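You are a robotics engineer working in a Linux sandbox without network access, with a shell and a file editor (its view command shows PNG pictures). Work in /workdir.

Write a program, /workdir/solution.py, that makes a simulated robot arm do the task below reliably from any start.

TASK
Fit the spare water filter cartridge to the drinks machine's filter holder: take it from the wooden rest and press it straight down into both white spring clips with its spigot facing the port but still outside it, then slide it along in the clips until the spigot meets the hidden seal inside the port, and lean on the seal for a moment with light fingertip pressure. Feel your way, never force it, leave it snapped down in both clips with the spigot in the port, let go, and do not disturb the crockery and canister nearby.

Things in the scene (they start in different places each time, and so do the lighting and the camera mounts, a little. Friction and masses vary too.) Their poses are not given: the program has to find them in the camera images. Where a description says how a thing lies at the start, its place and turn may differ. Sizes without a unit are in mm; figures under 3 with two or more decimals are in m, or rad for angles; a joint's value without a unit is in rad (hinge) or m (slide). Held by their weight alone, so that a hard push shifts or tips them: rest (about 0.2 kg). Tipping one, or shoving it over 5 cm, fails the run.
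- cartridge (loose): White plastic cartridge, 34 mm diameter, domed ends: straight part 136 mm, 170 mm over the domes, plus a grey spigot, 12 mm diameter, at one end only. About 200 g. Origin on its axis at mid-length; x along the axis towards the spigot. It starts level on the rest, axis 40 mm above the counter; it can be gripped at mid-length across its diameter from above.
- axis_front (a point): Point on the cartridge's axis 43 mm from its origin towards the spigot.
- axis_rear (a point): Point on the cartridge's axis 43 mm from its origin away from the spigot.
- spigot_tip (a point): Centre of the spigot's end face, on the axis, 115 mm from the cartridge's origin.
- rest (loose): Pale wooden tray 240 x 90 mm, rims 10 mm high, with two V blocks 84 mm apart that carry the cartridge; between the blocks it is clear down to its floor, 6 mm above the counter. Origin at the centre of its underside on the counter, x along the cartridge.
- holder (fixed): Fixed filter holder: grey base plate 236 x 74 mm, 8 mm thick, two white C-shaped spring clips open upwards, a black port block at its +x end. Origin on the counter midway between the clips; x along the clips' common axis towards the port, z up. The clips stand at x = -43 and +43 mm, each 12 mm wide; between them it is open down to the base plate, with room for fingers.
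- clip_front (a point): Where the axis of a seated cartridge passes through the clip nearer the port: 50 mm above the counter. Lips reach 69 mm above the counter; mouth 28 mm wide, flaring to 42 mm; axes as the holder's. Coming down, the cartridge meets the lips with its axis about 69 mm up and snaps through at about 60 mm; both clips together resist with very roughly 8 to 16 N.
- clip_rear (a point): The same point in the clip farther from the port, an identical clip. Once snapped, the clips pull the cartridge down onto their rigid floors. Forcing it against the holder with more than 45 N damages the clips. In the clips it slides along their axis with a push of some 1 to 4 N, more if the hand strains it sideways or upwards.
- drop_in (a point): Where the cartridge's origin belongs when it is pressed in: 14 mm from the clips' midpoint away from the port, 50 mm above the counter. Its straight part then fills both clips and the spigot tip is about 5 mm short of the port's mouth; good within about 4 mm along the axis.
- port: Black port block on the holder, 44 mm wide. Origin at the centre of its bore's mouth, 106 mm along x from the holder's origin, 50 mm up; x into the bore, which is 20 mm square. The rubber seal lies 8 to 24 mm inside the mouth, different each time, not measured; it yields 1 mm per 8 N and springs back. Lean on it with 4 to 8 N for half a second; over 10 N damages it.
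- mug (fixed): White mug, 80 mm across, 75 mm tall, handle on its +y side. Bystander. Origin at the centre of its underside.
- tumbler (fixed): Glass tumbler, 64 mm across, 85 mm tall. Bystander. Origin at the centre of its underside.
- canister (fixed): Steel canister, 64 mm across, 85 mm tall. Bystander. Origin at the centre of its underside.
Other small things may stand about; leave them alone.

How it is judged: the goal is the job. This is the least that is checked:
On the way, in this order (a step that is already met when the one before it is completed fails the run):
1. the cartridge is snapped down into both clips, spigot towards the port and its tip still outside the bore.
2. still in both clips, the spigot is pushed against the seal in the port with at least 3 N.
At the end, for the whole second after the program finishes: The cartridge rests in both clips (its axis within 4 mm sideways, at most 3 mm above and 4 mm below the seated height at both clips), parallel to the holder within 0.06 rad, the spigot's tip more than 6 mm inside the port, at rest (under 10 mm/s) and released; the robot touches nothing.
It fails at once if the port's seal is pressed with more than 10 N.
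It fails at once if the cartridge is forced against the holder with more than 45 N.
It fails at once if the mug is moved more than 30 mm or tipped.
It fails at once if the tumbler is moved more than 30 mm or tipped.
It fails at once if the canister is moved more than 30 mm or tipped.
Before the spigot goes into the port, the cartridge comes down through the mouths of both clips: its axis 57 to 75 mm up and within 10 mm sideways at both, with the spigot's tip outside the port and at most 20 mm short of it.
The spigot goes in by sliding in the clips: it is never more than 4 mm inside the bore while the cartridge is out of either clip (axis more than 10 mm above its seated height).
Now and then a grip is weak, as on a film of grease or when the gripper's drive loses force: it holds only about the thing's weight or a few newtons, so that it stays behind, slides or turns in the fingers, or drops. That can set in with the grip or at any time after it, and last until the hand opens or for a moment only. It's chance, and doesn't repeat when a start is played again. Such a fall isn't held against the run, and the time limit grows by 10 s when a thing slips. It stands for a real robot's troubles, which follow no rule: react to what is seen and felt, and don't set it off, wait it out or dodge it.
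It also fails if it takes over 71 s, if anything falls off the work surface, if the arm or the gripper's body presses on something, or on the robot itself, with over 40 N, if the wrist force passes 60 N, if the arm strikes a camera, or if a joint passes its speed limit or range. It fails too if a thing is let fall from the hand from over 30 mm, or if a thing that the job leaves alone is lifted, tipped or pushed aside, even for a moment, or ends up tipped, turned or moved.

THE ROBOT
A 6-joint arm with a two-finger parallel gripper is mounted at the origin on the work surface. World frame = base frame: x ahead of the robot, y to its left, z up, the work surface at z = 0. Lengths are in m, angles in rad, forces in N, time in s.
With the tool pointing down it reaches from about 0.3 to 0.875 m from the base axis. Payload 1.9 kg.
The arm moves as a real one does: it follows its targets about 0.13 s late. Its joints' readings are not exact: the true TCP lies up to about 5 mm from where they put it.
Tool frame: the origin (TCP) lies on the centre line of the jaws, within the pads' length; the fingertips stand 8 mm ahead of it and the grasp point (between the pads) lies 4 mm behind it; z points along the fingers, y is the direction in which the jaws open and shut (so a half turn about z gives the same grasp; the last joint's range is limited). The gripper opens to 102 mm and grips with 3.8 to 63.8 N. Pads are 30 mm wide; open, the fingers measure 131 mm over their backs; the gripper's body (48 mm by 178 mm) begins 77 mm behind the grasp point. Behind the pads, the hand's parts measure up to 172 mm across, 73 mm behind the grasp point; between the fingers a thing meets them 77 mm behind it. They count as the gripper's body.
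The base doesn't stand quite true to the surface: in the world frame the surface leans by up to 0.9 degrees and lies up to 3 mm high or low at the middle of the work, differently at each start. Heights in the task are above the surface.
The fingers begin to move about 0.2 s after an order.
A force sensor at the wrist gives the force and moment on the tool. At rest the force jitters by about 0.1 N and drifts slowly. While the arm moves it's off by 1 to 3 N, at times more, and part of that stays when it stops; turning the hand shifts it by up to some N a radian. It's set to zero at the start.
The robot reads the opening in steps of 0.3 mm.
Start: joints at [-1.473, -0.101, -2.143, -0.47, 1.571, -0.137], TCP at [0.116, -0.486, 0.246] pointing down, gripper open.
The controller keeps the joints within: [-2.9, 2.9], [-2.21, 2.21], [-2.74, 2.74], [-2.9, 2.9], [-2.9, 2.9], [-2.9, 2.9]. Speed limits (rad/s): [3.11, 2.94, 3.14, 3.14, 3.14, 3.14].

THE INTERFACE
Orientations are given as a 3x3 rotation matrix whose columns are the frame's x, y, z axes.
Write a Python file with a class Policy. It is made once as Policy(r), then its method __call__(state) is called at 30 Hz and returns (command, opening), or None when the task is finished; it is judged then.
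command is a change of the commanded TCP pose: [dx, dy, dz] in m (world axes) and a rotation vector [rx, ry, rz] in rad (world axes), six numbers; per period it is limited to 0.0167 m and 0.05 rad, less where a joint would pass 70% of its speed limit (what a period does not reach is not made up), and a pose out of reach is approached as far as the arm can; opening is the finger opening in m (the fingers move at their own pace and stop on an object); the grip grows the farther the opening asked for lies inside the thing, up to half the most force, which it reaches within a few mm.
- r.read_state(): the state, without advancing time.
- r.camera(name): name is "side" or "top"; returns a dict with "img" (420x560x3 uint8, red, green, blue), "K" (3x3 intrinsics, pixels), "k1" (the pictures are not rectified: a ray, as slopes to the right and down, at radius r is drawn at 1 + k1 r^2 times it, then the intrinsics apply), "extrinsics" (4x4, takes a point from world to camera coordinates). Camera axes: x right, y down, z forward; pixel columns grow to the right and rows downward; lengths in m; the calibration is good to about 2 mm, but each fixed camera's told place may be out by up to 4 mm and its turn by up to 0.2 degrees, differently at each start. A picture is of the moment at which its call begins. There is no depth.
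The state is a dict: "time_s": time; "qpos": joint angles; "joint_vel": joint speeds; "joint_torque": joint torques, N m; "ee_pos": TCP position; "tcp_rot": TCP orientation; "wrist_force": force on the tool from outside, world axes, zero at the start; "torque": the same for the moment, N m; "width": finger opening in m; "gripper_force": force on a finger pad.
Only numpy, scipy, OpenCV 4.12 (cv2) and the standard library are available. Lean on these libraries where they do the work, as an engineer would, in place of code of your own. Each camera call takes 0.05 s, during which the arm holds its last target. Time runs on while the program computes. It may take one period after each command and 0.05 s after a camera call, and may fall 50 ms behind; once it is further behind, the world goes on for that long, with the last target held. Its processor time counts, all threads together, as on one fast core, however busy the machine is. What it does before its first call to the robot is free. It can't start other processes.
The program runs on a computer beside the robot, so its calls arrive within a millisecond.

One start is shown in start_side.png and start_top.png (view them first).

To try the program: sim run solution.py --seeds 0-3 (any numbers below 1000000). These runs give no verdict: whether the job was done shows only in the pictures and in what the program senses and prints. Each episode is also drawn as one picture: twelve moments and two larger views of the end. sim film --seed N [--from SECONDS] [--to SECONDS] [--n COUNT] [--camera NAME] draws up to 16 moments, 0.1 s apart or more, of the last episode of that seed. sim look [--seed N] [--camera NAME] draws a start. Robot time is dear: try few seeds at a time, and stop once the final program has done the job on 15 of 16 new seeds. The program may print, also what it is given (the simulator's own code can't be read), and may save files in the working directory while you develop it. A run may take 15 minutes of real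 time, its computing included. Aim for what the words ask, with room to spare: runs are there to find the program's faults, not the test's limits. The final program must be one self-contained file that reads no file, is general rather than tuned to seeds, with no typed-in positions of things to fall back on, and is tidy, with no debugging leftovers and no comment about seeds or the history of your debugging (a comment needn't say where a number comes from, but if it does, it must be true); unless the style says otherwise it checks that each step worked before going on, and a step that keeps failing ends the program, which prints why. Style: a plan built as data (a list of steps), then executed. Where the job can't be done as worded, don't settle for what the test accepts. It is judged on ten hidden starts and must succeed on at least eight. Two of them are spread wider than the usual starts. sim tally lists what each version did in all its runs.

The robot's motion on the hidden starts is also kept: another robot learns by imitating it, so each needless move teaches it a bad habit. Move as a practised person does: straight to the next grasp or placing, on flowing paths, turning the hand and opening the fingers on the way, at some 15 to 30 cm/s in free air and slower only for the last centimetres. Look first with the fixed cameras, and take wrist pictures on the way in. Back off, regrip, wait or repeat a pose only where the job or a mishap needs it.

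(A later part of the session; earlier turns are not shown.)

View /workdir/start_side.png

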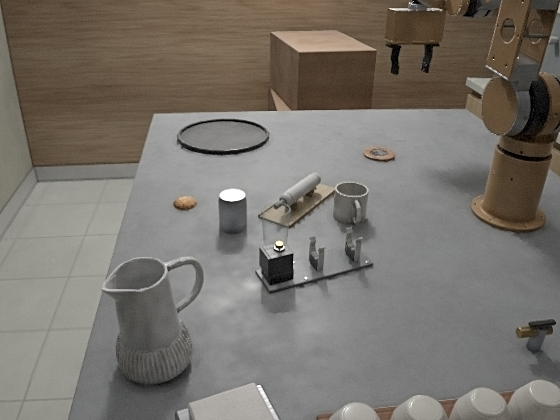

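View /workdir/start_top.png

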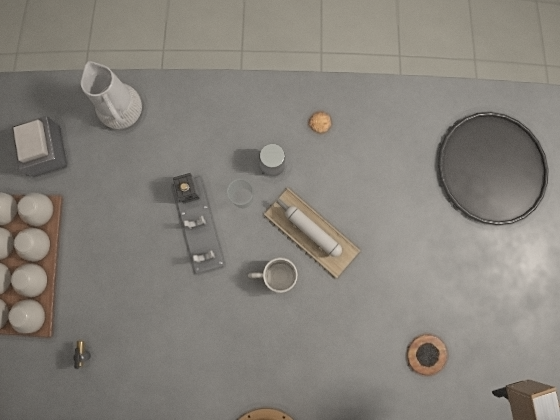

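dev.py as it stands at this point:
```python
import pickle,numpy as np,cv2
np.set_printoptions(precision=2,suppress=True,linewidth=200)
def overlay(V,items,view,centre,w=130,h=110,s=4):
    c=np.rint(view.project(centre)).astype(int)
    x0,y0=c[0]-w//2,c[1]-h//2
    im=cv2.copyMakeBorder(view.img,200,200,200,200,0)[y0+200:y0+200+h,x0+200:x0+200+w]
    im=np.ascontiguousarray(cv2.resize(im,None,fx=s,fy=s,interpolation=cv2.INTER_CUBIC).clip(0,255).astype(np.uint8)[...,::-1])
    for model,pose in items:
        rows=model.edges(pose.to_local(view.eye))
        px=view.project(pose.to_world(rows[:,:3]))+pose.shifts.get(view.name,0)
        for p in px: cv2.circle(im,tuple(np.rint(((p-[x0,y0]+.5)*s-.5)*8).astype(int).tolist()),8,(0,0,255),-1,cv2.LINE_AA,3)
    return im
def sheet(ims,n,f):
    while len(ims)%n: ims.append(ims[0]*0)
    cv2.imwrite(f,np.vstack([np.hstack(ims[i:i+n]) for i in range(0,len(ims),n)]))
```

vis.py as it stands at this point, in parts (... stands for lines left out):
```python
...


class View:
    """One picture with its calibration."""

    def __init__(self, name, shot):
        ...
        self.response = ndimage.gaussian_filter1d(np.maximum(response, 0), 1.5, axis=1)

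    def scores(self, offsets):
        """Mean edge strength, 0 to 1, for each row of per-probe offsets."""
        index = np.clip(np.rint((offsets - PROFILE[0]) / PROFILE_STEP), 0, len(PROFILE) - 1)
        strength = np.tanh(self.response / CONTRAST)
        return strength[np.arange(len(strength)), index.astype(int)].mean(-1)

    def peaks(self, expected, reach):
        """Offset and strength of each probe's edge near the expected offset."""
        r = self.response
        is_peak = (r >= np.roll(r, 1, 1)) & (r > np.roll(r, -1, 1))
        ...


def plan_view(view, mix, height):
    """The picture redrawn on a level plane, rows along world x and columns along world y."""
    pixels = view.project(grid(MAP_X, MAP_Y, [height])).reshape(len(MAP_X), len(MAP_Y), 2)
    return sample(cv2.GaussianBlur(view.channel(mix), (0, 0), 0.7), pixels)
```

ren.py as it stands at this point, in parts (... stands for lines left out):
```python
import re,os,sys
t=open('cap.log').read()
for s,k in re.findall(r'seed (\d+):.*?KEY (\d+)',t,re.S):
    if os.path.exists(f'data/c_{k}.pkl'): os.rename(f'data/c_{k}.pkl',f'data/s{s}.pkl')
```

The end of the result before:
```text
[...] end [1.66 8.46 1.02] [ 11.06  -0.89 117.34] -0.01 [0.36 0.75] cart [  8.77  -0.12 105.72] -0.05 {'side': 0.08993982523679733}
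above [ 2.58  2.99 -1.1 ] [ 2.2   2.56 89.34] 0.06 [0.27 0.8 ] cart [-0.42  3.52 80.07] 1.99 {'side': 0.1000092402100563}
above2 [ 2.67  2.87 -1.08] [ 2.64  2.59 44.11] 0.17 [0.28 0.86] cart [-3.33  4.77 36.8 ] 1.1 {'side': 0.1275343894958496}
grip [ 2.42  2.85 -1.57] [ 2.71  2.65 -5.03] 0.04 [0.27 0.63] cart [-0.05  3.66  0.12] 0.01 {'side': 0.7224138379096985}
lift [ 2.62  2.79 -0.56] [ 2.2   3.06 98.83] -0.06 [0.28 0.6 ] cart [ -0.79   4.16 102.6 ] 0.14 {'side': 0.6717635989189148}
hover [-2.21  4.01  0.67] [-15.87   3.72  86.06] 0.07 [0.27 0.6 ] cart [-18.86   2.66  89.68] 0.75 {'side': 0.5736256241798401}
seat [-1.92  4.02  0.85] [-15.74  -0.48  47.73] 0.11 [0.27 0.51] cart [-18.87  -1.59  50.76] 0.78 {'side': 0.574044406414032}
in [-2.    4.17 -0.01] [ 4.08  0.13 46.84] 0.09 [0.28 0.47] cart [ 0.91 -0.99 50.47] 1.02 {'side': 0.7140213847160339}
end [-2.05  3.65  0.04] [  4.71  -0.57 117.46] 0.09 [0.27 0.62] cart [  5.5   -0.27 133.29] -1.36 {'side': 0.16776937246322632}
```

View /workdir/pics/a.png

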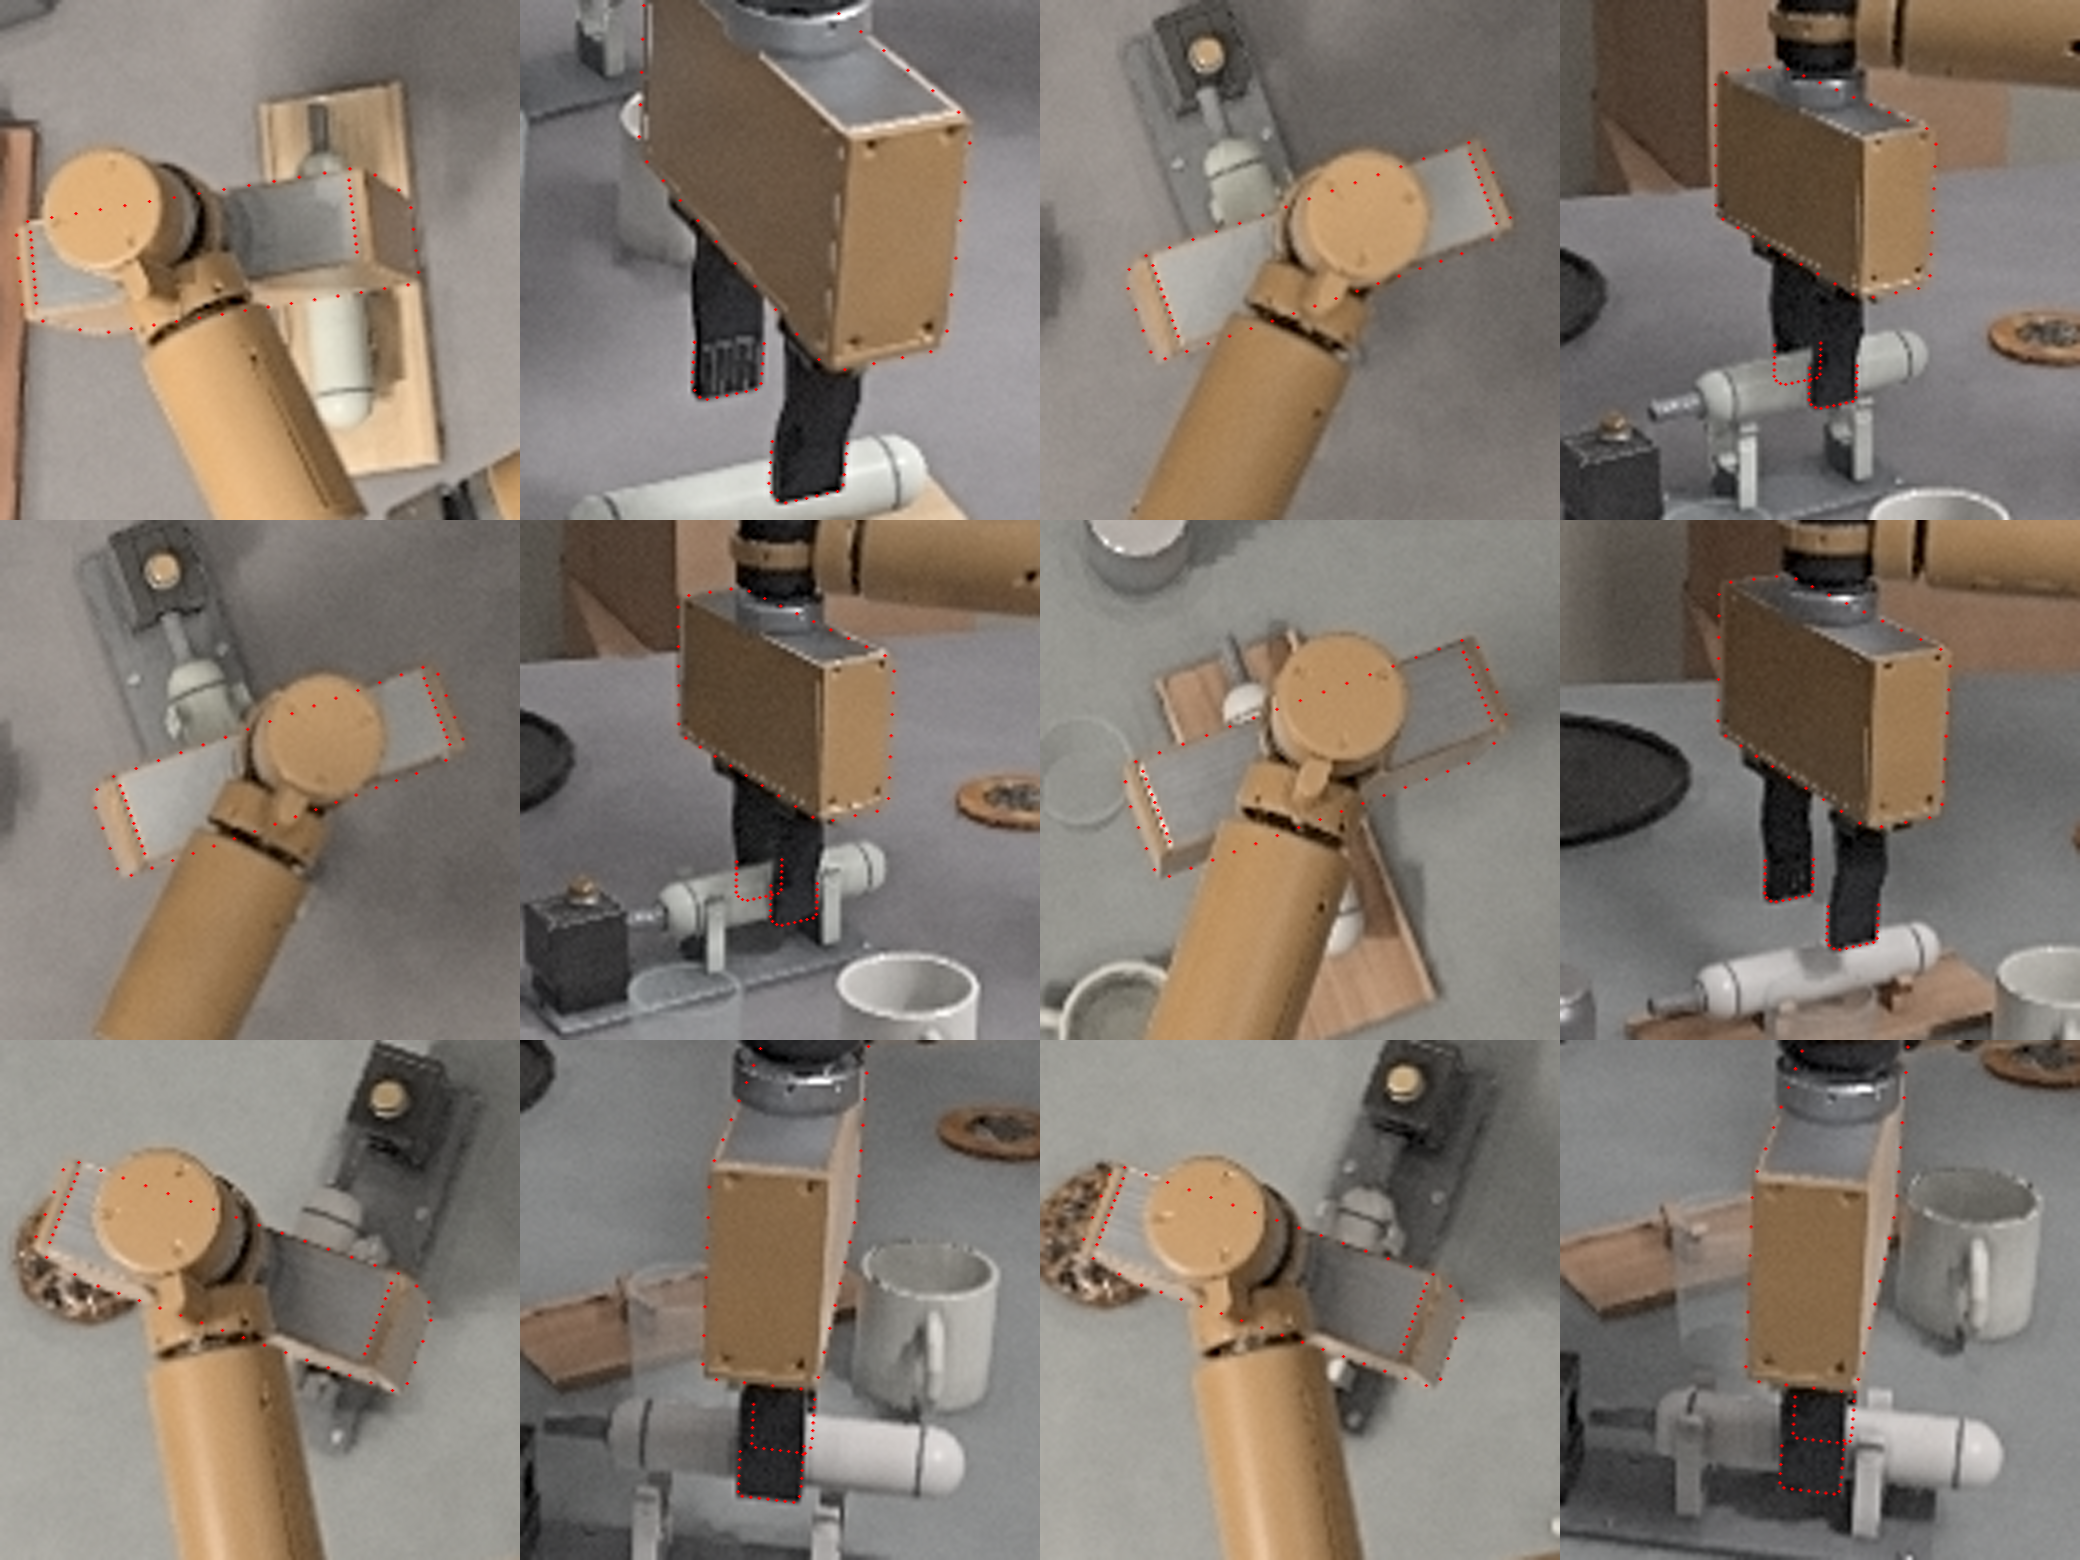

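```bash
cd /workdir; cat > solution.py <<'E'
"""Fit the water filter cartridge into its holder.

The cameras find the cartridge and the holder by fitting edge models. On the way in they also
measure the hand against its target, which cancels the errors of both arm and cameras. Pressing
and sliding are done by feel. The job is a list of steps (FITTING); when one fails, the steps of
RECOVERY are put in front of a fresh copy of that list.
"""
from collections import Counter, deque
from dataclasses import dataclass, field, replace
from functools import partial
from itertools import product
from typing import Callable

import cv2
import numpy as np
from scipy import ndimage
from scipy.spatial.transform import Rotation

X, Y, Z = np.eye(3)
PERIOD = 1 / 30

# The cartridge, in its own frame (m).
OUTLINE_RADIUS = 0.0163     # the outline in the pictures lies just inside the true 17 mm
HALF_STRAIGHT = 0.068
RING_X = 0.065
SPIGOT_RADIUS = 0.006
TIP_X = 0.115
REST_HEIGHT = 0.040
WEIGHT = 2.0                # N

# The holder, in its own frame (m).
CLIP_X = 0.043
SEAT_HEIGHT = 0.050
LIP_HEIGHT = 0.069
DROP_IN_X = -0.014
MOUTH_X = 0.106
PORT_HEAD = ((MOUTH_X, 0.158), (-0.022, 0.022), (0.030, 0.071))
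PORT_FOOT = ((0.105, 0.154), (-0.021, 0.021), (0.008, 0.030))
CAP_CENTRE = np.array([0.127, 0.0, 0.084])
CAP_RADIUS = 0.008
FINGER_ROOM = 0.0195        # the fingers clear both clips while the TCP's x is within this

# The hand, from the TCP with z up (m).
HAND_BODY = ((-0.0235, 0.0235), (-0.090, 0.090), (0.087, 0.180))
HAND_LID_Y = 0.0825
GRASP_POINT = 0.004 * Z
OPEN, NARROW, SHUT = 0.060, 0.048, 0.020

# Motion (m, rad, s).
CRUISE_SPEED = 0.30
ACCELERATION = 0.8
TURN_RATE = 1.0
CORNER = 0.06
TRAVEL_HEIGHT = 0.145
INNER_REACH = 0.35
WRIST_RANGE = 2.7
HOVER_HEIGHT = 0.082
PRESS_SPEED, SEAT_SPEED = 0.025, 0.008
SLIDE_SPEED, FEEL_SPEED = 0.015, 0.005

# Forces (N), and how far the hand gives way to them (m per N and period).
BUMP_FORCE = 10.0
PRESS_LIMIT = 30.0
MOST_FRICTION = 3.0
SEAL_FORCE = 5.7
SIDEWAYS_GIVE = 2.0e-5
SEAL_GIVE = 1.5e-5

ATTEMPTS = 3


class StepFailed(Exception):
    """A step did not have its intended result; the message says how."""


def require(condition, complaint):
    if not condition:
        raise StepFailed(complaint)


# ---------------------------------------------------------------------------------- geometry

def unit(v):
    return v / np.linalg.norm(v, axis=-1, keepdims=True)


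def wrap(angle):
    return (angle + np.pi) % (2 * np.pi) - np.pi


def bearing(v):
    return np.arctan2(v[1], v[0])


def at_height(point, height):
    return np.array([point[0], point[1], height])


def grid(*axes):
    return np.stack(np.meshgrid(*axes, indexing="ij"), -1).reshape(-1, len(axes))


@dataclass
class Pose:
    """A thing's frame. A fit adds, per camera, its quality and the picture's offset there."""
    pos: np.ndarray
    yaw: float
    pitch: float = 0.0
    quality: dict = field(default_factory=dict)
    shifts: dict = field(default_factory=dict)

    @property
    def rot(self):
        return Rotation.from_euler("ZY", [self.yaw, self.pitch]).as_matrix()

    @property
    def score(self):
        return np.mean(list(self.quality.values()))

    def to_world(self, points):
        return np.asarray(points) @ self.rot.T + self.pos

    def to_local(self, points):
        return (np.asarray(points) - self.pos) @ self.rot


class View:
    """One picture with its calibration."""

    def __init__(self, name, shot):
        self.name = name
        self.img = shot["img"].astype(np.float32)
        self.K, self.k1 = np.asarray(shot["K"], float), float(shot["k1"])
        extrinsics = np.asarray(shot["extrinsics"], float)
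        self.R, self.t = extrinsics[:3, :3], extrinsics[:3, 3]
        self.eye = -self.R.T @ self.t
        self.channels = {}

    def project(self, points):
        cam = points @ self.R.T + self.t
        slopes = cam[..., :2] / cam[..., 2:]
        slopes = slopes * (1 + self.k1 * np.sum(slopes ** 2, -1, keepdims=True))
        return slopes @ self.K[:2, :2].T + self.K[:2, 2]

    def channel(self, mix):
        if mix not in self.channels:
            self.channels[mix] = cv2.transform(self.img, np.float32([mix]))
        return self.channels[mix]


def sample(image, pixels):
    return cv2.remap(image, pixels.astype(np.float32), None, cv2.INTER_LINEAR,
                     borderMode=cv2.BORDER_REPLICATE)


# ------------------------------------------------------------------------------- edge models
# A model gives, for a camera at `eye` in the thing's frame, the blend of red, green and blue in
# which the thing stands out, and probes on its visible edges. A probe is a row: point, tangent,
# direction to the brighter side, kind of edge.

STEP, DARK_LINE, EITHER_STEP = range(3)
GREY, RED, WHITE, ORANGE = (0.5, 0.4, 0.1), (0.8, 0.2, 0), (-0.5, 0.2, 1.3), (1.5, 0, -1.5)


def probes(points, tangents, brighter, kind):
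    columns = np.broadcast_arrays(points, tangents, brighter)
    return np.column_stack([*columns, np.full(len(points), kind)])


def line(a, b, count, brighter, kind=STEP):
    a, b = np.asarray(a, float), np.asarray(b, float)
    shares = (np.arange(count)[:, None] + 0.5) / count
    return probes(a + shares * (b - a), unit(b - a), brighter, kind)


def arc(centre, radius, u, v, angles, kind=STEP):
    cos, sin = np.cos(angles)[:, None], np.sin(angles)[:, None]
    outward = cos * u + sin * v
    return probes(centre + radius * outward, cos * v - sin * u, -outward, kind)


def box_outline(box, eye, spacing, joined_at=None, dark=True, kind=STEP):
    """A box's silhouette, without the level edges at the height where it joins something."""
    box, edges = np.asarray(box), []
    for (along, i, j), si, sj in product(((0, 1, 2), (1, 2, 0), (2, 0, 1)), (0, 1), (0, 1)):
        ends = np.empty((2, 3))
        ends[:, along], ends[:, i], ends[:, j] = box[along], box[i, si], box[j, sj]
        one_face_seen = ((eye[i] > box[i, si]) == si) != ((eye[j] > box[j, sj]) == sj)
        if one_face_seen and not np.all(ends[:, 2] == joined_at):
            length = np.linalg.norm(np.cross(ends[1] - ends[0], unit(eye)))
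            outward = unit(ends.mean(0) - box.mean(1))
            edges.append(line(*ends, max(1, round(length / spacing)),
                              outward if dark else -outward, kind))
    return edges


def holder_model(camera, eye):
    waist, near = PORT_HEAD[2][0], np.copysign(1, eye[1])
    edges = box_outline(PORT_HEAD, eye, 0.006, waist) + box_outline(PORT_FOOT, eye, 0.012, waist)
    far_lip = ((-near * 0.015, 0.061), (-near * 0.0215, LIP_HEIGHT), 3)
    if camera == "top":
        edges.append(arc(CAP_CENTRE, CAP_RADIUS, X, Y, np.arange(12) * np.pi / 6))
        rims = [far_lip, ((near * 0.015, 0.061), (near * 0.0215, LIP_HEIGHT), 2),
                ((-0.012, 0.036), (0.012, 0.036), 4)]
        lip_end, inward = (-near * 0.0235, 0.068), near * Y
    else:
        rims = [far_lip, ((near * 0.0205, 0.022), (near * 0.0205, SEAT_HEIGHT), 5)]
        lip_end, inward = (-near * 0.0225, LIP_HEIGHT), -Z
    for clip in (-CLIP_X, CLIP_X):
        edges.append(line((clip - 0.005, *lip_end), (clip + 0.005, *lip_end), 4, inward))
        for side, (a, b, count) in product((-1, 1), rims):
            x = clip + side * 0.0065
            edges.append(line((x, *a), (x, *b), count, -side * X))
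    return GREY, np.vstack(edges)


def cartridge_model(camera, eye):
    across = unit(np.cross(eye, X))
    facing = np.cross(X, across)
    edges = []
    for side in (-1, 1):
        flank, end = side * OUTLINE_RADIUS * across, side * HALF_STRAIGHT * X
        outward = side * np.cross(across, unit(eye - end))
        edges += [line(flank - end, flank + end, 16, -side * across),
                  arc(end, OUTLINE_RADIUS, outward, across, np.linspace(-1.3, 1.3, 12)),
                  arc(side * RING_X * X, OUTLINE_RADIUS, facing, across,
                      np.linspace(-0.9, 0.9, 10), DARK_LINE)]
    return WHITE, np.vstack(edges)


def spigot_model(camera, eye):
    across = unit(np.cross(eye, X))
    return WHITE, np.vstack([line(0.089 * X + flank, TIP_X * X + flank, 8, across, EITHER_STEP)
                             for flank in (SPIGOT_RADIUS * across, -SPIGOT_RADIUS * across)])


def hand_model(width, camera, eye):
    if camera == "top":
        lid = HAND_BODY[2][1]
        edges = box_outline(HAND_BODY, eye, 0.012, dark=False)
        edges += [line((-0.02, y, lid), (0.02, y, lid), 10, np.sign(y) * Y)
                  for y in (-HAND_LID_Y, HAND_LID_Y)]
        edges = np.vstack(edges)
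        return ORANGE, edges[np.abs(edges[:, 1]) > 0.04]    # the wrist hides the middle
    edges = box_outline(HAND_BODY, eye, 0.012, kind=EITHER_STEP)
    for side in (-1, 1):
        finger = sorted((side * width / 2, side * (width / 2 + 0.011)))
        edges += box_outline(((-0.014, 0.014), finger, (-0.008, 0.018)), eye, 0.004, 0.018)
    return RED, np.vstack(edges)


# ------------------------------------------------------------------------------ edge fitting

PROFILE_STEP = 0.25
PROFILE = np.arange(-60, 61) * PROFILE_STEP     # pixels across an edge
CONTRAST = 25.0                                 # grey levels of a clear edge
FIXED = 1e-5                                    # spread of a value that a fit may not change
CALIBRATION_PX = 1.2


class Profiles:
    """How strongly a picture shows each probe's edge, at offsets along its normal."""

    def __init__(self, model, pose, view):
        mix, rows = model(view.name, pose.to_local(view.eye))
        rot, kind, tiny = pose.rot, rows[:, 9:], 1e-4
        arms = rows[:, :3] @ rot.T
        points = arms + pose.pos
        pixels = view.project(points)

        def flow(direction):
            return (view.project(points + tiny * direction) - pixels) / tiny

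        normals = unit(flow(rows[:, 3:6] @ rot.T))[:, ::-1] * [1, -1]
        normals *= np.copysign(1, np.sum(normals * flow(rows[:, 6:9] @ rot.T), 1))[:, None]
        motions = (*rot.T, np.cross(Z, arms), np.cross(rot[:, 1], arms))
        self.normals = normals
        self.jacobian = np.column_stack([np.sum(normals * flow(m), 1) for m in motions])
        centres = pixels + pose.shifts.get(view.name, 0.0)
        grey = sample(view.channel(mix), centres[:, None] + PROFILE[:, None] * normals[:, None])
        step = np.roll(grey, -3, 1) - np.roll(grey, 3, 1)
        dip = 0.5 * (np.roll(grey, -6, 1) + np.roll(grey, 6, 1)) - grey
        response = np.where(kind == STEP, step, np.where(kind == DARK_LINE, dip, np.abs(step)))
        response[:, :6] = response[:, -6:] = 0
        self.response = ndimage.gaussian_filter1d(np.maximum(response, 0), 1.5, axis=1)

    def scores(self, offsets):
        """Mean edge strength, 0 to 1, for each row of per-probe offsets."""
        index = np.clip(np.rint((offsets - PROFILE[0]) / PROFILE_STEP), 0, len(PROFILE) - 1)
        strength = np.tanh(self.response / CONTRAST)
        return strength[np.arange(len(strength)), index.astype(int)].mean(-1)

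    def peaks(self, expected, reach):
        """Offset and strength of each probe's edge near the expected offset."""
        r = self.response
        is_peak = (r >= np.roll(r, 1, 1)) & (r > np.roll(r, -1, 1))
        nearness = np.exp(-0.5 * ((PROFILE - expected[:, None]) / reach) ** 2)
        best = np.clip(np.argmax(is_peak * r * nearness, 1), 1, len(PROFILE) - 2)
        left, mid, right = (r[np.arange(len(r)), best + k] for k in (-1, 0, 1))
        nudge = np.clip(0.5 * (right - left) / np.maximum(2 * mid - left - right, 1e-6), -1, 1)
        return PROFILE[best] + nudge * PROFILE_STEP, np.tanh(mid / CONTRAST)


def fit(model, guess, views, spread, search, shift_spread=FIXED):
    """Refine a pose on the edges that lie within `search` pixels of it.

    `spread` is the guess's uncertainty along its own x, y and z and in yaw and pitch.
    `shift_spread` is that of each picture's offset in pixels: the camera's calibration error.
    """
    profiles = [Profiles(model, guess, view) for view in views]
    count = 5 + 2 * len(views)
    prior = np.diag(1 / np.r_[spread, [shift_spread] * (count - 5)])
    slides = grid(*[np.arange(-search, search + 0.1, 0.5)] * 2)
    jacobians, expected = [], []
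    for k, p in enumerate(profiles):
        jacobian = np.zeros((len(p.normals), count))
        jacobian[:, :5], jacobian[:, 5 + 2 * k:7 + 2 * k] = p.jacobian, p.normals
        jacobians.append(jacobian)
        offsets = slides @ p.normals.T
        expected.append(offsets[np.argmax(p.scores(offsets))])
    for reach in (1.5, 1.0, 0.7, 0.5, 0.5):
        rows, values = [prior], [np.zeros(count)]
        for p, jacobian, near in zip(profiles, jacobians, expected):
            found, strength = p.peaks(near, 1.5 * reach)
            weight = 2 * strength / (1 + ((found - near) / reach) ** 2)
            rows.append(jacobian * weight[:, None])
            values.append(found * weight)
        change = np.linalg.lstsq(np.vstack(rows), np.concatenate(values), rcond=None)[0]
        expected = [jacobian @ change for jacobian in jacobians]
    quality = {v.name: float(p.scores(e)) for v, p, e in zip(views, profiles, expected)}
    shifts = {v.name: guess.shifts.get(v.name, 0.0) + shift
              for v, shift in zip(views, change[5:].reshape(-1, 2))}
    return Pose(guess.to_world(change[:3]), guess.yaw + change[3], guess.pitch + change[4],
                quality, {**guess.shifts, **shifts})


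def best(poses):
    return max(poses, key=lambda pose: pose.score)


# ---------------------------------------------------------------------------- finding things

CELL = 0.004
MAP_X = np.arange(0.15, 0.95, CELL)
MAP_Y = np.arange(-0.62, 0.62, CELL)
ON_PLANE = (0.02, 0.02, FIXED, 0.1, FIXED)
ON_COUNTER = (0.05, 0.05, 0.0025, 0.05, 0.006)
ANYWHERE = (0.05, 0.05, 0.03, 0.1, 0.1)


def plan_view(view, mix, height):
    """The picture redrawn on a level plane, rows along world x and columns along world y."""
    pixels = view.project(grid(MAP_X, MAP_Y, [height])).reshape(len(MAP_X), len(MAP_Y), 2)
    return sample(cv2.GaussianBlur(view.channel(mix), (0, 0), 0.7), pixels)


def best_cells(score, count):
    cells = np.argwhere(score == ndimage.maximum_filter(score, 15))
    return cells[np.argsort(-score[tuple(cells.T)])[:count]]


def find_holder(top, side):
    """Look for a brass cap on a dark block, with two bright clips in line behind it."""
    plan = np.log(np.maximum(plan_view(top, RED, CAP_CENTRE[2]), 10))
    ring = cv2.circle(np.zeros((9, 9), np.uint8), (4, 4), 4, 1)
    caps = cv2.blur(plan, (3, 3)) - ndimage.percentile_filter(plan, 80, footprint=ring)
    yaws = np.radians(np.arange(-180, 180, 1.5))
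    slack, flanks = [-0.003, 0, 0.003], [-0.014, 0, 0.014]
    marks = grid(slack, [-CLIP_X, CLIP_X], flanks, np.linspace(-0.018, 0.018, 7), [0.042])
    marks = np.column_stack([marks[:, :3].sum(1), marks[:, 3:]]) - CAP_CENTRE
    marks = marks @ Rotation.from_rotvec(-yaws[:, None] * Z).as_matrix()
    found = []
    for i, j in best_cells(caps, 8):
        cap = np.array([MAP_X[i], MAP_Y[j], CAP_CENTRE[2]])
        seen = sample(top.channel(GREY), top.project(cap + marks)).reshape(len(yaws), 3, 2, 3, 7)
        clips = (seen[..., 1, :] - np.maximum(seen[..., 0, :], seen[..., 2, :])).mean(-1)
        yaw = yaws[np.argmax(clips.min(2).max(1))]
        guess = Pose(Pose(cap, yaw).to_world(-CAP_CENTRE), yaw)
        found.append(fit(holder_model, guess, [top], ON_PLANE, 3))
    return fit(holder_model, best(found), [top, side], ON_COUNTER, 7, CALIBRATION_PX)


def bright_bars(top, count):
    """The likeliest places of the cartridge in the top picture, taken to be at rest height."""
    plan = cv2.GaussianBlur(plan_view(top, WHITE, REST_HEIGHT), (0, 0), 0.6)

    def moved(offset):
        shift = np.column_stack([np.eye(2), offset[::-1] / CELL])
        return cv2.warpAffine(plan, shift, plan.shape[::-1], flags=cv2.INTER_NEAREST,
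                              borderMode=cv2.BORDER_REPLICATE)

    yaws, scores = np.radians(np.arange(-90, 90, 6)), []
    for yaw in yaws:
        along, across = np.array([[np.cos(yaw), np.sin(yaw)], [-np.sin(yaw), np.cos(yaw)]])
        inside = np.minimum(moved(0.006 * across), moved(-0.006 * across))
        outside = np.maximum(moved(0.022 * across), moved(-0.022 * across))
        end = np.rint(0.078 / CELL * along[::-1]).astype(int)
        bar = cv2.line(np.zeros((41, 41), np.float32), (20 - end).tolist(), (20 + end).tolist(), 1)
        scores.append(cv2.filter2D(np.tanh((inside - outside) / CONTRAST), -1, bar / bar.sum()))
    scores = np.array(scores)
    guesses = [Pose(np.array([MAP_X[i], MAP_Y[j], REST_HEIGHT]), yaws[np.argmax(scores[:, i, j])])
               for i, j in best_cells(scores.max(0), count)]
    return [fit(cartridge_model, guess, [top], ON_PLANE, 8) for guess in guesses]


def towards_spigot(pose, views, last_yaw=None):
    """The pose or its reverse, whichever has the spigot at its +x end."""
    def evidence(option):
        edges = sum(Profiles(spigot_model, option, v).peaks(np.zeros(1), 0.5)[1].mean()
                    for v in views)
        return edges + (0 if last_yaw is None else 0.4 * np.cos(option.yaw - last_yaw))

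    return max(pose, replace(pose, yaw=pose.yaw + np.pi, pitch=-pose.pitch), key=evidence)


def find_on_rest(top, side):
    views = [top, side]
    return towards_spigot(best(fit(cartridge_model, bar, views, ON_COUNTER, 7, CALIBRATION_PX)
                               for bar in bright_bars(top, 4)), views)


def find_fallen(top, side, shifts, last_yaw):
    """Find the cartridge at an unknown height and tilt."""
    views, found = [top, side], []
    bars = sorted(bright_bars(top, 10), key=lambda bar: -bar.score)[:2]
    for bar, height, pitch in product(bars, (0.02, 0.045, 0.07, 0.095), np.linspace(-0.6, 0.6, 9)):
        ray = bar.pos - top.eye
        guess = Pose(bar.pos + ray * (height - bar.pos[2]) / ray[2], bar.yaw, pitch, shifts=shifts)
        found.append(fit(cartridge_model, guess, views, ANYWHERE, 7))
    return towards_spigot(fit(cartridge_model, best(found), views, ANYWHERE, 2, 0.5), views, last_yaw)


def find_from_side(side, guess):
    """Find the cartridge near a guess whose heading and sideways place are known."""
    spread = (0.02, FIXED, 0.02, FIXED, 0.1)
    rough = best(fit(cartridge_model, replace(guess, pitch=guess.pitch + tilt), [side], spread, 9)
                 for tilt in np.linspace(-0.6, 0.6, 11))
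    return fit(cartridge_model, rough, [side], spread, 2)


# ------------------------------------------------------------------------------------ motion

def rounded(points):
    """A dense path along a polyline, its corners cut by parabolas."""
    t = np.linspace(0, 1, 24)[:, None]
    path = [points[:1]]
    for before, corner, after in zip(points, points[1:], points[2:]):
        a, b = (corner + leg * min(0.5, CORNER / max(np.linalg.norm(leg), 1e-9))
                for leg in (before - corner, after - corner))
        path.append((1 - t) ** 2 * a + 2 * t * (1 - t) * corner + t ** 2 * b)
    return np.vstack([*path, points[-1:]])


def timed_path(points, turn, speed_limit, end_speed):
    """Per period: the position, the share of the turn made and the distance left.

    `speed_limit` gives the most speed for a distance left. The turn is made mid-way.
    """
    path = rounded(np.array(points))
    knots = np.r_[0, np.cumsum(np.linalg.norm(np.diff(path, axis=0), axis=1) + 1e-7)]
    length = knots[-1]
    s, ds = np.linspace(0, length, 400, retstep=True)
    margin = min(0.05, length / 4)

    def place(where):
        return np.column_stack([np.interp(where, knots, axis) for axis in path.T])

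    def turned(where):
        ramp = np.clip((where - margin) / (length - 2 * margin), 0, 1)
        return ramp * ramp * (3 - 2 * ramp)

    heading = ndimage.uniform_filter1d(np.gradient(place(s), ds, axis=0), 9, axis=0)
    bend = np.linalg.norm(np.gradient(heading, ds, axis=0), axis=1)
    limit = np.minimum.reduce([speed_limit(length - s), np.sqrt(ACCELERATION / (bend + 1e-9)),
                               TURN_RATE / (turn * np.gradient(turned(s), ds) + 1e-9)])
    limit = np.r_[0, np.minimum(limit[1:-1], CRUISE_SPEED), end_speed]
    speed = np.sqrt(np.min(limit ** 2 + 2 * ACCELERATION * np.abs(s - s[:, None]), axis=1))
    times = np.r_[0, np.cumsum(2 * ds / (speed[1:] + speed[:-1]))]
    ticks = np.linspace(0, times[-1], int(np.ceil(times[-1] / PERIOD)) + 1)[1:]
    where = np.interp(ticks, times, s)
    return zip(place(where), turned(where), length - where)


def route(start, goal):
    """Waypoints up, over everything on the counter, round the robot's base and down."""
    height = max(TRAVEL_HEIGHT, goal[2] + CORNER)
    a, b = at_height(start, max(start[2], height)), at_height(goal, height)
    share = np.clip(-a[:2] @ (b - a)[:2] / (np.sum((b - a)[:2] ** 2) + 1e-9), 0, 1)
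    nearest = a + share * (b - a)
    points = [a] if start[2] < height else []
    if 0.1 < share < 0.9 and np.linalg.norm(nearest[:2]) < INNER_REACH:
        points.append(at_height(INNER_REACH * unit(nearest[:2]), nearest[2]))
    return [*points, b, goal]


def freely(left):
    return np.full_like(left, CRUISE_SPEED)


def closing_in(left):
    return 0.03 + 3.0 * left


def groping(left):
    return np.where(left < 0.09, 0.025, CRUISE_SPEED)


class Arm:
    """The commanded pose and opening. Moves are generators of one command per period."""

    def __init__(self, state):
        self.state = state
        self.forces = deque([np.array(state["wrist_force"])], maxlen=8)
        self.pose = Pose(np.array(state["ee_pos"]), bearing(np.array(state["tcp_rot"])[:, 0]))
        self.opening = state["width"]
        self.last_step = np.zeros(3)
        self.correction = np.zeros(4)

    def update(self, state):
        self.state = state
        self.forces.append(np.array(state["wrist_force"]))

    @property
    def tcp(self):
        return np.array(self.state["ee_pos"])

    @property
    def holding(self):
        return self.opening == SHUT and 0.030 < self.state["width"] < 0.038

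    def force(self, periods=1):
        return np.mean(list(self.forces)[-periods:], axis=0)

    def measured(self, state):
        """The hand's pose by the joint readings, facing the same way as the commanded one."""
        ahead = np.array(state["tcp_rot"])[:, 0]
        ahead = ahead * np.sign(ahead @ self.pose.rot[:, 0])
        return Pose(np.array(state["ee_pos"]), bearing(ahead), -np.arcsin(ahead[2]))

    def command(self, pose):
        turn = Rotation.from_matrix(pose.rot @ self.pose.rot.T).as_rotvec()
        self.last_step, self.pose = pose.pos - self.pose.pos, pose
        return np.r_[self.last_step, turn]

    def nudge(self, step, pitch=0.0):
        return self.command(Pose(self.pose.pos + step, self.pose.yaw, self.pose.pitch + pitch))

    def wait(self, seconds, until=lambda: False):
        for _ in range(round(seconds / PERIOD)):
            if until():
                return
            yield self.nudge(0.0)

    def brake(self):
        while np.linalg.norm(self.last_step) > 0.001:
            yield self.nudge(0.65 * self.last_step)

    def glide(self, waypoints, turn=0.0, tilt=0.0, speed_limit=freely, end_speed=0.0,
              events=(), stop=lambda: False):
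        """Flow through the waypoints; return whether the end was reached before `stop` held.

        Each event (distance left, function) is called once on the way. It may set `correction`
        (x, y, z, pitch), which is blended into what remains of the move.
        """
        start, events = self.pose, deque(events)
        self.correction, blended = np.zeros(4), np.zeros(4)
        ticks = deque(timed_path([start.pos, *waypoints], np.hypot(turn, tilt), speed_limit,
                                 end_speed))
        most = np.array([0.001, 0.001, 0.001, 0.02])
        while ticks or np.any(np.abs(self.correction - blended) > 0.3 * most):
            if stop():
                return False
            pos, share, left = ticks.popleft() if ticks else (waypoints[-1], 1.0, 0.0)
            blended += np.clip(0.25 * (self.correction - blended), -most, most)
            yield self.command(Pose(pos + blended[:3], start.yaw + share * turn,
                                    start.pitch + share * tilt + blended[3]))
            if events and left < events[0][0]:
                events.popleft()[1]()
        return True

    def bumped(self):
        return np.linalg.norm(self.forces[-1] - self.forces[0]) > BUMP_FORCE

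    def recoil(self):
        """Take the target back to just short of what the hand has run into."""
        yield self.nudge(np.clip(self.tcp + 0.002 * Z - self.pose.pos, -0.009, 0.009))
        yield from self.wait(0.1)


# ----------------------------------------------------------------------------------- the job

SEEN = 0.33     # least fit score at which a thing counts as seen


class Job:
    """What is known of the scene, and the actions that the plan's steps name."""

    def __init__(self, robot, arm):
        self.robot, self.arm = robot, arm
        self.holder = None
        self.cartridge = None           # where it last lay outside the hand
        self.in_clips = False           # it lies in the clips, or on them and ready to be pressed
        self.bias = np.zeros(3)         # the TCP as the cameras see it, less the joints' reading
        self.held = Pose(GRASP_POINT, 0.0)      # the cartridge in the hand's frame
        self.carry_turn = 0.0
        self.force_zero = np.zeros(3)
        self.floor_z = 0.0              # the TCP's height with the cartridge on the clips' floors
        self.friction = MOST_FRICTION
        self.pictures = {}

    # -- seeing

    def take_picture(self, camera):
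        hand = self.arm.measured(self.robot.read_state())
        view = View(camera, self.robot.camera(camera))
        self.pictures[camera] = view, hand
        return view

    def measure_hand(self, target):
        """Update `bias` near a target from a new side picture and the last top picture."""
        self.take_picture("side")
        (top, earlier), (side, hand) = self.pictures["top"], self.pictures["side"]
        lid = HAND_BODY[2][1] * Z
        moved = top.project(earlier.to_world(lid)) - top.project(hand.to_world(lid))
        guess = replace(hand, shifts={**target.shifts, "top": target.shifts["top"] + moved})
        seen = fit(partial(hand_model, self.arm.state["width"]), guess, [top, side],
                   (0.006, 0.006, 0.006, 0.005, 0.005), 6, 0.2)
        if seen.score > SEEN:
            self.bias = seen.pos - hand.pos

    def measure_held(self):
        """Update `held` from the last side picture; return whether the cartridge was seen."""
        side, hand = self.pictures["side"]
        hand = replace(hand, pos=hand.pos + self.bias)
        seen = find_from_side(side, self.held_by(hand))
        if seen.score > SEEN:
            self.held = Pose(hand.to_local(seen.pos), 0.0, seen.pitch - hand.pitch)
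        return seen.score > SEEN

    def held_by(self, hand):
        return Pose(hand.to_world(self.held.pos), hand.yaw, hand.pitch + self.held.pitch,
                    shifts=self.holder.shifts)

    def held_at(self, tcp):
        return self.held_by(replace(self.arm.pose, pos=tcp + self.bias))

    def height(self, tcp):
        return self.holder.to_local(self.held_at(tcp).pos)[2]

    def depth(self, cartridge):
        """How far the spigot's tip is inside the port."""
        return self.holder.to_local(cartridge.pos)[0] + TIP_X - MOUTH_X

    def seated(self, cartridge):
        _, y, z = self.holder.to_local(cartridge.pos)
        return (abs(y) < 0.005 and abs(z - SEAT_HEIGHT) < 0.0045
                and abs(cartridge.pitch - self.holder.pitch) < 0.06)

    # -- feeling

    def felt(self, periods=1):
        """The holder's force on the cartridge, in the holder's axes."""
        return (self.arm.force(periods) - self.force_zero) @ self.holder.rot

    def seal_force(self):
        return -self.felt(2)[0] - self.friction

    def advance(self, distance):
        """One period along the clips, centred in them and just clear of their rigid floors."""
        require(self.arm.holding, "the cartridge left the fingers")
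        axis, sideways = self.holder.rot.T[:2]
        self.floor_z += distance * axis[2]
        rise = 0.06 * (self.floor_z + 0.0007 - self.arm.tcp[2])
        return self.arm.nudge(distance * axis + 0.5 * SIDEWAYS_GIVE * self.felt()[1] * sideways
                              + rise * Z)

    # -- the actions

    def survey(self):
        top, side = self.take_picture("top"), self.take_picture("side")
        holder, cartridge = find_holder(top, side), find_on_rest(top, side)
        require(holder.quality["top"] > 0.5, "the holder is not to be seen")
        require(cartridge.score > SEEN, "the cartridge is not to be seen")
        self.holder, self.cartridge = holder, cartridge
        yield from ()

    def choose_turns(self):
        """The least turns, to the grasp and on to the holder, that keep the wrist in range."""
        def cost(turns):
            wrist = [self.arm.state["qpos"][5] + bearing(thing.pos) - bearing(self.arm.tcp) - turn
                     for thing, turn in zip((self.cartridge, self.holder), np.cumsum(turns))]
            return max(np.abs(wrist).max(), WRIST_RANGE), np.abs(turns).sum()

        to_grasp = wrap(self.cartridge.yaw - self.arm.pose.yaw) + np.pi * np.arange(-2, 3)
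        to_holder = wrap(self.holder.yaw - self.cartridge.yaw) + 2 * np.pi * np.arange(-1, 2)
        return min(product(to_grasp, to_holder), key=cost)

    def reach(self):
        arm, cartridge = self.arm, self.cartridge
        turn, self.carry_turn = self.choose_turns()
        # The hand is symmetric: its forward side is whichever will face the spigot.
        yaw = cartridge.yaw - turn
        arm.pose = Pose(arm.pose.pos, yaw, arm.pose.pitch * np.cos(yaw - arm.pose.yaw))
        grasp = cartridge.to_world(-GRASP_POINT)
        goal = grasp - self.bias

        def correct():
            self.measure_hand(cartridge)
            arm.correction[:3] = grasp - self.bias - goal

        if np.linalg.norm((goal - arm.tcp)[:2]) < 0.03 and abs(turn) < 0.15 and arm.tcp[2] < 0.12:
            waypoints, events = [at_height(goal, (goal[2] + 2 * arm.pose.pos[2]) / 3), goal], []
        else:
            waypoints = route(arm.pose.pos, goal)
            events = [(0.06, partial(self.take_picture, "top")), (0.042, correct)]
        fallen = not self.in_clips and abs(cartridge.pos[2] - REST_HEIGHT) > 0.011
        arm.opening = NARROW if fallen else OPEN
        arrived = yield from arm.glide(waypoints, turn, cartridge.pitch - arm.pose.pitch,
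                                       groping if fallen else closing_in,
                                       events=events, stop=arm.bumped)
        if not arrived:
            yield from arm.recoil()
        require(arrived, "something is in the fingers' way")

    def grip(self):
        arm = self.arm
        arm.opening, self.held = SHUT, Pose(GRASP_POINT, 0.0)
        yield from arm.wait(0.2)
        self.force_zero = arm.force(3) - WEIGHT * Z
        yield from arm.wait(0.6, until=lambda: arm.holding and arm.state["gripper_force"] > 20)
        require(arm.holding, "the fingers did not close on the cartridge")

    def carry(self):
        arm, holder = self.arm, self.holder
        hover = holder.to_world([DROP_IN_X, 0, HOVER_HEIGHT])
        goal = hover - GRASP_POINT - self.bias

        def correct():
            self.measure_hand(holder)
            seen = self.measure_held()
            require(seen, "the cartridge is not to be seen in the hand")
            require(abs(self.held.pitch) < 0.2, "the cartridge turned in the fingers")
            require(abs(DROP_IN_X - self.held.pos[0]) < FINGER_ROOM,
                    "the cartridge slid in the fingers")
            hand = Pose(hover - self.bias, holder.yaw, holder.pitch - self.held.pitch)
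            arm.correction[:] = *(hand.to_world(-self.held.pos) - goal), -self.held.pitch

        events = [(0.042, partial(self.take_picture, "top")), (0.028, correct)]
        arrived = yield from arm.glide(route(arm.pose.pos, goal), self.carry_turn,
                                       holder.pitch - arm.pose.pitch, closing_in, PRESS_SPEED,
                                       events, stop=lambda: not arm.holding or arm.bumped())
        require(arm.holding, "the cartridge slipped out of the fingers")
        if not arrived:
            yield from arm.recoil()
        require(arrived, "the cartridge ran into something")
        self.in_clips = True

    def press(self):
        """Go straight down, giving way sideways, through the snap and onto the clips' floors."""
        arm, rot = self.arm, self.holder.rot
        start = self.held_at(arm.pose.pos)
        snapped, peak = self.seated(start), 0.0
        tilt = 0.0 if snapped else start.pitch - self.holder.pitch
        while True:
            require(arm.holding, "the cartridge slipped out of the fingers")
            height, above_seat = self.height(arm.tcp), self.height(arm.pose.pos) - SEAT_HEIGHT
            if height > LIP_HEIGHT + 0.005:
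                self.force_zero = arm.force(8)
            _, sideways, up = self.felt()
            peak = max(peak, up)
            snapped = snapped or (peak > 3.5 and up < 2.0)
            if height < SEAT_HEIGHT + 0.0045 and up > (4.0 if snapped else 22.0):
                break
            if up > PRESS_LIMIT:
                yield from arm.recoil()
                raise StepFailed("the clips do not give")
            require(height > SEAT_HEIGHT - 0.007, "the cartridge slid up in the fingers")
            step = PERIOD * np.interp(above_seat, [0.004, 0.008], [SEAT_SPEED, PRESS_SPEED])
            levelling = tilt * step / max(above_seat, 0.001)
            tilt -= levelling
            yield arm.nudge(rot @ [0, SIDEWAYS_GIVE * sideways, -step], -levelling)
        self.floor_z = arm.tcp[2]
        yield arm.nudge((self.floor_z + 0.0003 - arm.pose.pos[2]) * Z)
        self.take_picture("side")
        self.measure_held()
        require(self.seated(self.held_at(arm.tcp)), "the cartridge is not down in both clips")

    def slide(self):
        """Push along the clips, learning their friction, until the seal pushes back."""
        arm = self.arm
        if self.depth(self.held_at(arm.tcp)) > 0.003:
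            # It may be on the seal already, and friction can only be felt over a free run.
            for _ in range(round(0.006 / (SLIDE_SPEED * PERIOD))):
                yield self.advance(-SLIDE_SPEED * PERIOD)
        start = free_until = self.depth(self.held_at(arm.tcp))
        self.friction, pushes = MOST_FRICTION, []
        while self.seal_force() < SEAL_FORCE - 1.2:
            depth = self.depth(self.held_at(arm.tcp))
            require(depth < free_until + 0.0025, "the cartridge slides in the fingers")
            require(self.holder.to_local(arm.tcp + self.bias)[0] < FINGER_ROOM,
                    "the fingers reached the front clip before the seal was felt")
            if self.seal_force() > 1.0:
                yield self.advance(SEAL_GIVE * (SEAL_FORCE - self.seal_force()))
                continue
            free_until = depth
            if depth > start + 0.0015:
                pushes.append((depth, -self.felt()[0]))
            recent = [push for at, push in pushes if 0.001 < depth - at < 0.005]
            if len(recent) > 3:
                self.friction = min(np.median(recent), MOST_FRICTION)
            aimed = self.depth(self.held_at(arm.pose.pos))
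            yield self.advance(PERIOD * np.interp(aimed, [0.001, 0.004], [SLIDE_SPEED, FEEL_SPEED]))
        require(self.depth(self.held_at(arm.tcp)) > 0.005, "the spigot is stuck short of the seal")

    def lean(self):
        """Hold a light force on the seal, then ease off so that it cannot spring the spigot out."""
        steady = 0.0
        for _ in range(round(2.0 / PERIOD)):
            steady = steady + PERIOD if 4.3 < self.seal_force() < 7.7 else 0.0
            if steady > 0.6:
                break
            yield self.advance(SEAL_GIVE * (SEAL_FORCE - self.seal_force()))
        for _ in range(round(1.0 / PERIOD)):
            if self.seal_force() < 1.5:
                break
            yield self.advance(-SEAL_GIVE * self.seal_force())
        require(steady > 0.6, "the force on the seal could not be held")

    def open_fingers(self):
        arm = self.arm
        arm.opening = NARROW
        yield from arm.wait(1.0, until=lambda: arm.state["width"] > NARROW - 0.004)
        require(arm.state["width"] > NARROW - 0.004, "the fingers do not open")

    def release(self):
        self.cartridge = self.held_at(self.arm.tcp)
        yield from self.open_fingers()
        yield from self.arm.glide([self.arm.pose.pos + 0.07 * Z])
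        seen = find_from_side(self.take_picture("side"), self.cartridge)
        if seen.score > SEEN:
            require(self.seated(seen) and self.depth(seen) > 0.005, "the cartridge did not stay put")

    def let_go(self):
        """Stop and open the hand. A cartridge in mid-air is first put back where it came from."""
        arm = self.arm
        yield from arm.brake()
        if arm.opening != SHUT:
            return
        if self.in_clips:
            self.cartridge = self.held_at(arm.tcp)
        elif arm.holding:
            yield from self.put_back()
        yield from self.open_fingers()

    def put_back(self):
        arm, place = self.arm, self.cartridge
        hand = Pose(place.pos - self.bias, place.yaw, place.pitch - self.held.pitch)
        above = hand.to_world(-self.held.pos + np.array([0.5, 0, 0]) * self.held.pos) + 0.01 * Z
        yield from arm.glide(route(arm.pose.pos, above), hand.yaw - arm.pose.yaw,
                             hand.pitch - arm.pose.pitch, closing_in, SLIDE_SPEED,
                             stop=lambda: not arm.holding or arm.bumped())
        hanging = arm.force(6)[2]
        if arm.bumped():
            yield from arm.recoil()
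            return
        while arm.holding and arm.force()[2] < hanging + 3 and arm.tcp[2] > above[2] - 0.016:
            yield arm.nudge(-SLIDE_SPEED * PERIOD * Z)
        yield from arm.brake()

    def find_again(self):
        """Look where the cartridge was left; failing that, clear the view and search for it."""
        arm, holder, left = self.arm, self.holder, self.cartridge
        yield from arm.wait(0.1)
        side = self.take_picture("side")
        if self.in_clips:
            seen = best(find_from_side(side, replace(holder, pos=holder.to_world([x, 0, z])))
                        for x, z in ((DROP_IN_X, LIP_HEIGHT), (0, SEAT_HEIGHT)))
            found = SEAT_HEIGHT - 0.004 < holder.to_local(seen.pos)[2] < LIP_HEIGHT + 0.005
        else:
            seen = find_from_side(side, left)
            found = abs(seen.pos[2] - left.pos[2]) < 0.003 and abs(seen.pitch - left.pitch) < 0.04
        if not (found and seen.score > SEEN):
            seen = yield from self.search()
        x, y, z = holder.to_local(seen.pos)
        in_line = abs(y) < 0.005 and abs(wrap(seen.yaw - holder.yaw)) < 0.08
        ready = abs(x - DROP_IN_X) < 0.003 and z < LIP_HEIGHT + 0.005
        self.cartridge = seen
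        self.in_clips = in_line and (ready or (self.seated(seen) and abs(x) < FINGER_ROOM))

    def search(self):
        arm, seen = self.arm, None
        aside = Pose(0.2 * Z, np.copysign(0.9, arm.tcp[1])).to_world(INNER_REACH * X)
        yield from arm.glide([at_height(arm.pose.pos, max(arm.pose.pos[2], TRAVEL_HEIGHT)), aside],
                             bearing(aside) - bearing(arm.tcp), -arm.pose.pitch)
        last_yaw = self.cartridge.yaw + wrap(self.holder.yaw - self.cartridge.yaw) / 2
        for _ in range(10):
            before, seen = seen, find_fallen(self.take_picture("top"), self.take_picture("side"),
                                             self.holder.shifts, last_yaw)
            if before and seen.score > SEEN and np.linalg.norm(seen.pos - before.pos) < 0.002:
                return seen
            yield from arm.wait(0.1)
        raise StepFailed("the cartridge is not to be seen lying still")


# ---------------------------------------------------------------------------------- the plan

@dataclass(frozen=True)
class Step:
    """An action checks its own result and raises StepFailed if that is not as it should be."""
    name: str
    action: Callable
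    needed: Callable = lambda job: True


FITTING = [
    Step("find the cartridge and the holder", Job.survey, lambda job: job.holder is None),
    Step("reach for the cartridge", Job.reach),
    Step("grip it", Job.grip),
    Step("carry it over the clips", Job.carry, lambda job: not job.in_clips),
    Step("press it into the clips", Job.press),
    Step("slide it up to the seal", Job.slide),
    Step("lean on the seal", Job.lean),
    Step("let go and withdraw", Job.release),
]

RECOVERY = [
    Step("free the hand", Job.let_go),
    Step("find the cartridge again", Job.find_again, lambda job: job.holder is not None),
]


def execute(job):
    plan, failures = deque(FITTING), Counter()
    while plan:
        step = plan.popleft()
        try:
            if step.needed(job):
                yield from step.action(job)
        except StepFailed as why:
            failures[step] += 1
            print(f"Could not {step.name}: {why}.")
            if failures[step] == ATTEMPTS:
                print(f"Giving up: that step has failed {ATTEMPTS} times.")
                return
            plan = deque(RECOVERY + FITTING)
    print("The cartridge is fitted.")


class Policy:
    def __init__(self, r):
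        cv2.setNumThreads(1)
        self.arm = Arm(r.read_state())
        self.commands = execute(Job(r, self.arm))

    def __call__(self, state):
        self.arm.update(state)
        command = next(self.commands, None)
        return None if command is None else (command, self.arm.opening)
E
cat > harness.py <<'E'

import pickle
np.set_printoptions(precision=1,suppress=True,linewidth=200)
LOG=dict(ticks=[],shots=[]);CUR={'step':''}
def _wrap(st):
    def act(job):
        CUR.update(job=job,step=st.action.__name__,t0=job.arm.state['time_s']); CUR['n_'+CUR['step']]=CUR.get('n_'+CUR['step'],0)+1
        yield from st.action(job)
    return Step(st.name,act,st.needed)
FITTING=[_wrap(s) for s in FITTING];RECOVERY=[_wrap(s) for s in RECOVERY]
_fit=fit
def fit(model,guess,*a,**k):
    p=_fit(model,guess,*a,**k)
    if isinstance(model,partial): print(' hand',CUR['step'],(p.pos-guess.pos)*1e3,np.array([*p.quality.values()])*100)
    return p
_ffs=find_from_side
def find_from_side(s,g):
    p=_ffs(s,g);j=CUR['job'];print(' cart',CUR['step'],'%.1fs'%j.arm.state['time_s'],j.holder.to_local(p.pos)*1e3,'d',g.to_local(p.pos)*1e3,'pitch %.1f q %.2f depth %.1f'%(np.degrees(p.pitch-j.holder.pitch),p.score,j.depth(p)*1e3));return p
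_ff=find_fallen
def find_fallen(*a):
    p=_ff(*a);print(' fallen %.1fs'%CUR['job'].arm.state['time_s'],p.pos*1e3,np.degrees([p.yaw,p.pitch]),np.array([*p.quality.values()])*100);return p
class _R:
    def __init__(s,r): s.r=r
    def read_state(s): s.st=s.r.read_state(); return s.st
    def camera(s,n):
        c=s.r.camera(n);LOG['shots'].append((CUR['step'],n,s.st,c));return c
_P=Policy
def fault(state,out): return out
class Policy(_P):
    def __init__(s,r): _P.__init__(s,_R(r))
    def __call__(s,st):
        out=_P.__call__(s,st);j=CUR['job'];h=j.holder
        if h: LOG['ticks'].append((CUR['step'],st['time_s'],*h.to_local(j.held_at(s.arm.tcp).pos)*1e3,*(s.arm.tcp-s.arm.pose.pos)@h.rot*1e3,*j.felt(),*st['torque']@h.rot,j.friction,st['width']*1e3,st['gripper_force'],*s.arm.tcp*1e3))
        if out is None:
            k='%d'%(abs(LOG['shots'][0][3]['extrinsics'][0,3])*1e9);print('KEY',k)
            T=LOG['ticks'];A=lambda *n:np.array([t[1:] for t in T if t[0] in n])
            if len(A('lean')):
                p,l=A('press'),A('lean');a=A('press','slide');sl=A('slide','lean')
                print(' SUM snap %.1f lat %.1f | fric %.1f seal max %.1f total max %.1f depth %.1f z %.1f y %.1f'%(a[:,9].max(),abs(a[:,8]).max(),j.friction,(-l[:,7]-j.friction).max(),(-sl[:,7]).max(),l[-1,1]-(-9),l[-1,3],l[-1,2]))
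            pickle.dump(LOG,open('/workdir/data/r_%s.pkl'%k,'wb'))
            return None
        return fault(st,out)
E
cat > go.sh <<'E'
cat solution.py harness.py $2 > trial.py; sim run trial.py --seeds $1 > run.log; python3 - <<'P'
import re,os
t=open('run.log').read()
for blk in re.split(r'(?m)^(?=seed \d+:)',t):
    m=re.match(r'seed (\d+):.*?KEY (\d+)',blk,re.S)
    if m and os.path.exists(f'data/r_{m[2]}.pkl'): os.rename(f'data/r_{m[2]}.pkl',f'data/run{m[1]}.pkl')
P
grep -v -E 'KEY|printed:' run.log
E
cat > show.py <<'E'
from dev import *
import sys
L=pickle.load(open(f'data/run{sys.argv[1]}.pkl','rb'));n=int(sys.argv[2]);T=L['ticks']
for i,t in enumerate(T):
    if t[0] in sys.argv[3:] and i%n==0:
        a=np.array(t[1:]);b=np.array(T[i-1][1:]);print(t[0],'%.2f'%a[0],a[1:4],a[4:7],a[7:10],a[10:13],a[13:16],'v%.0f'%(np.linalg.norm(a[16:]-b[16:])/(a[0]-b[0])))
E
bash go.sh 1-3; python3 show.py 1 3 press slide lean
```

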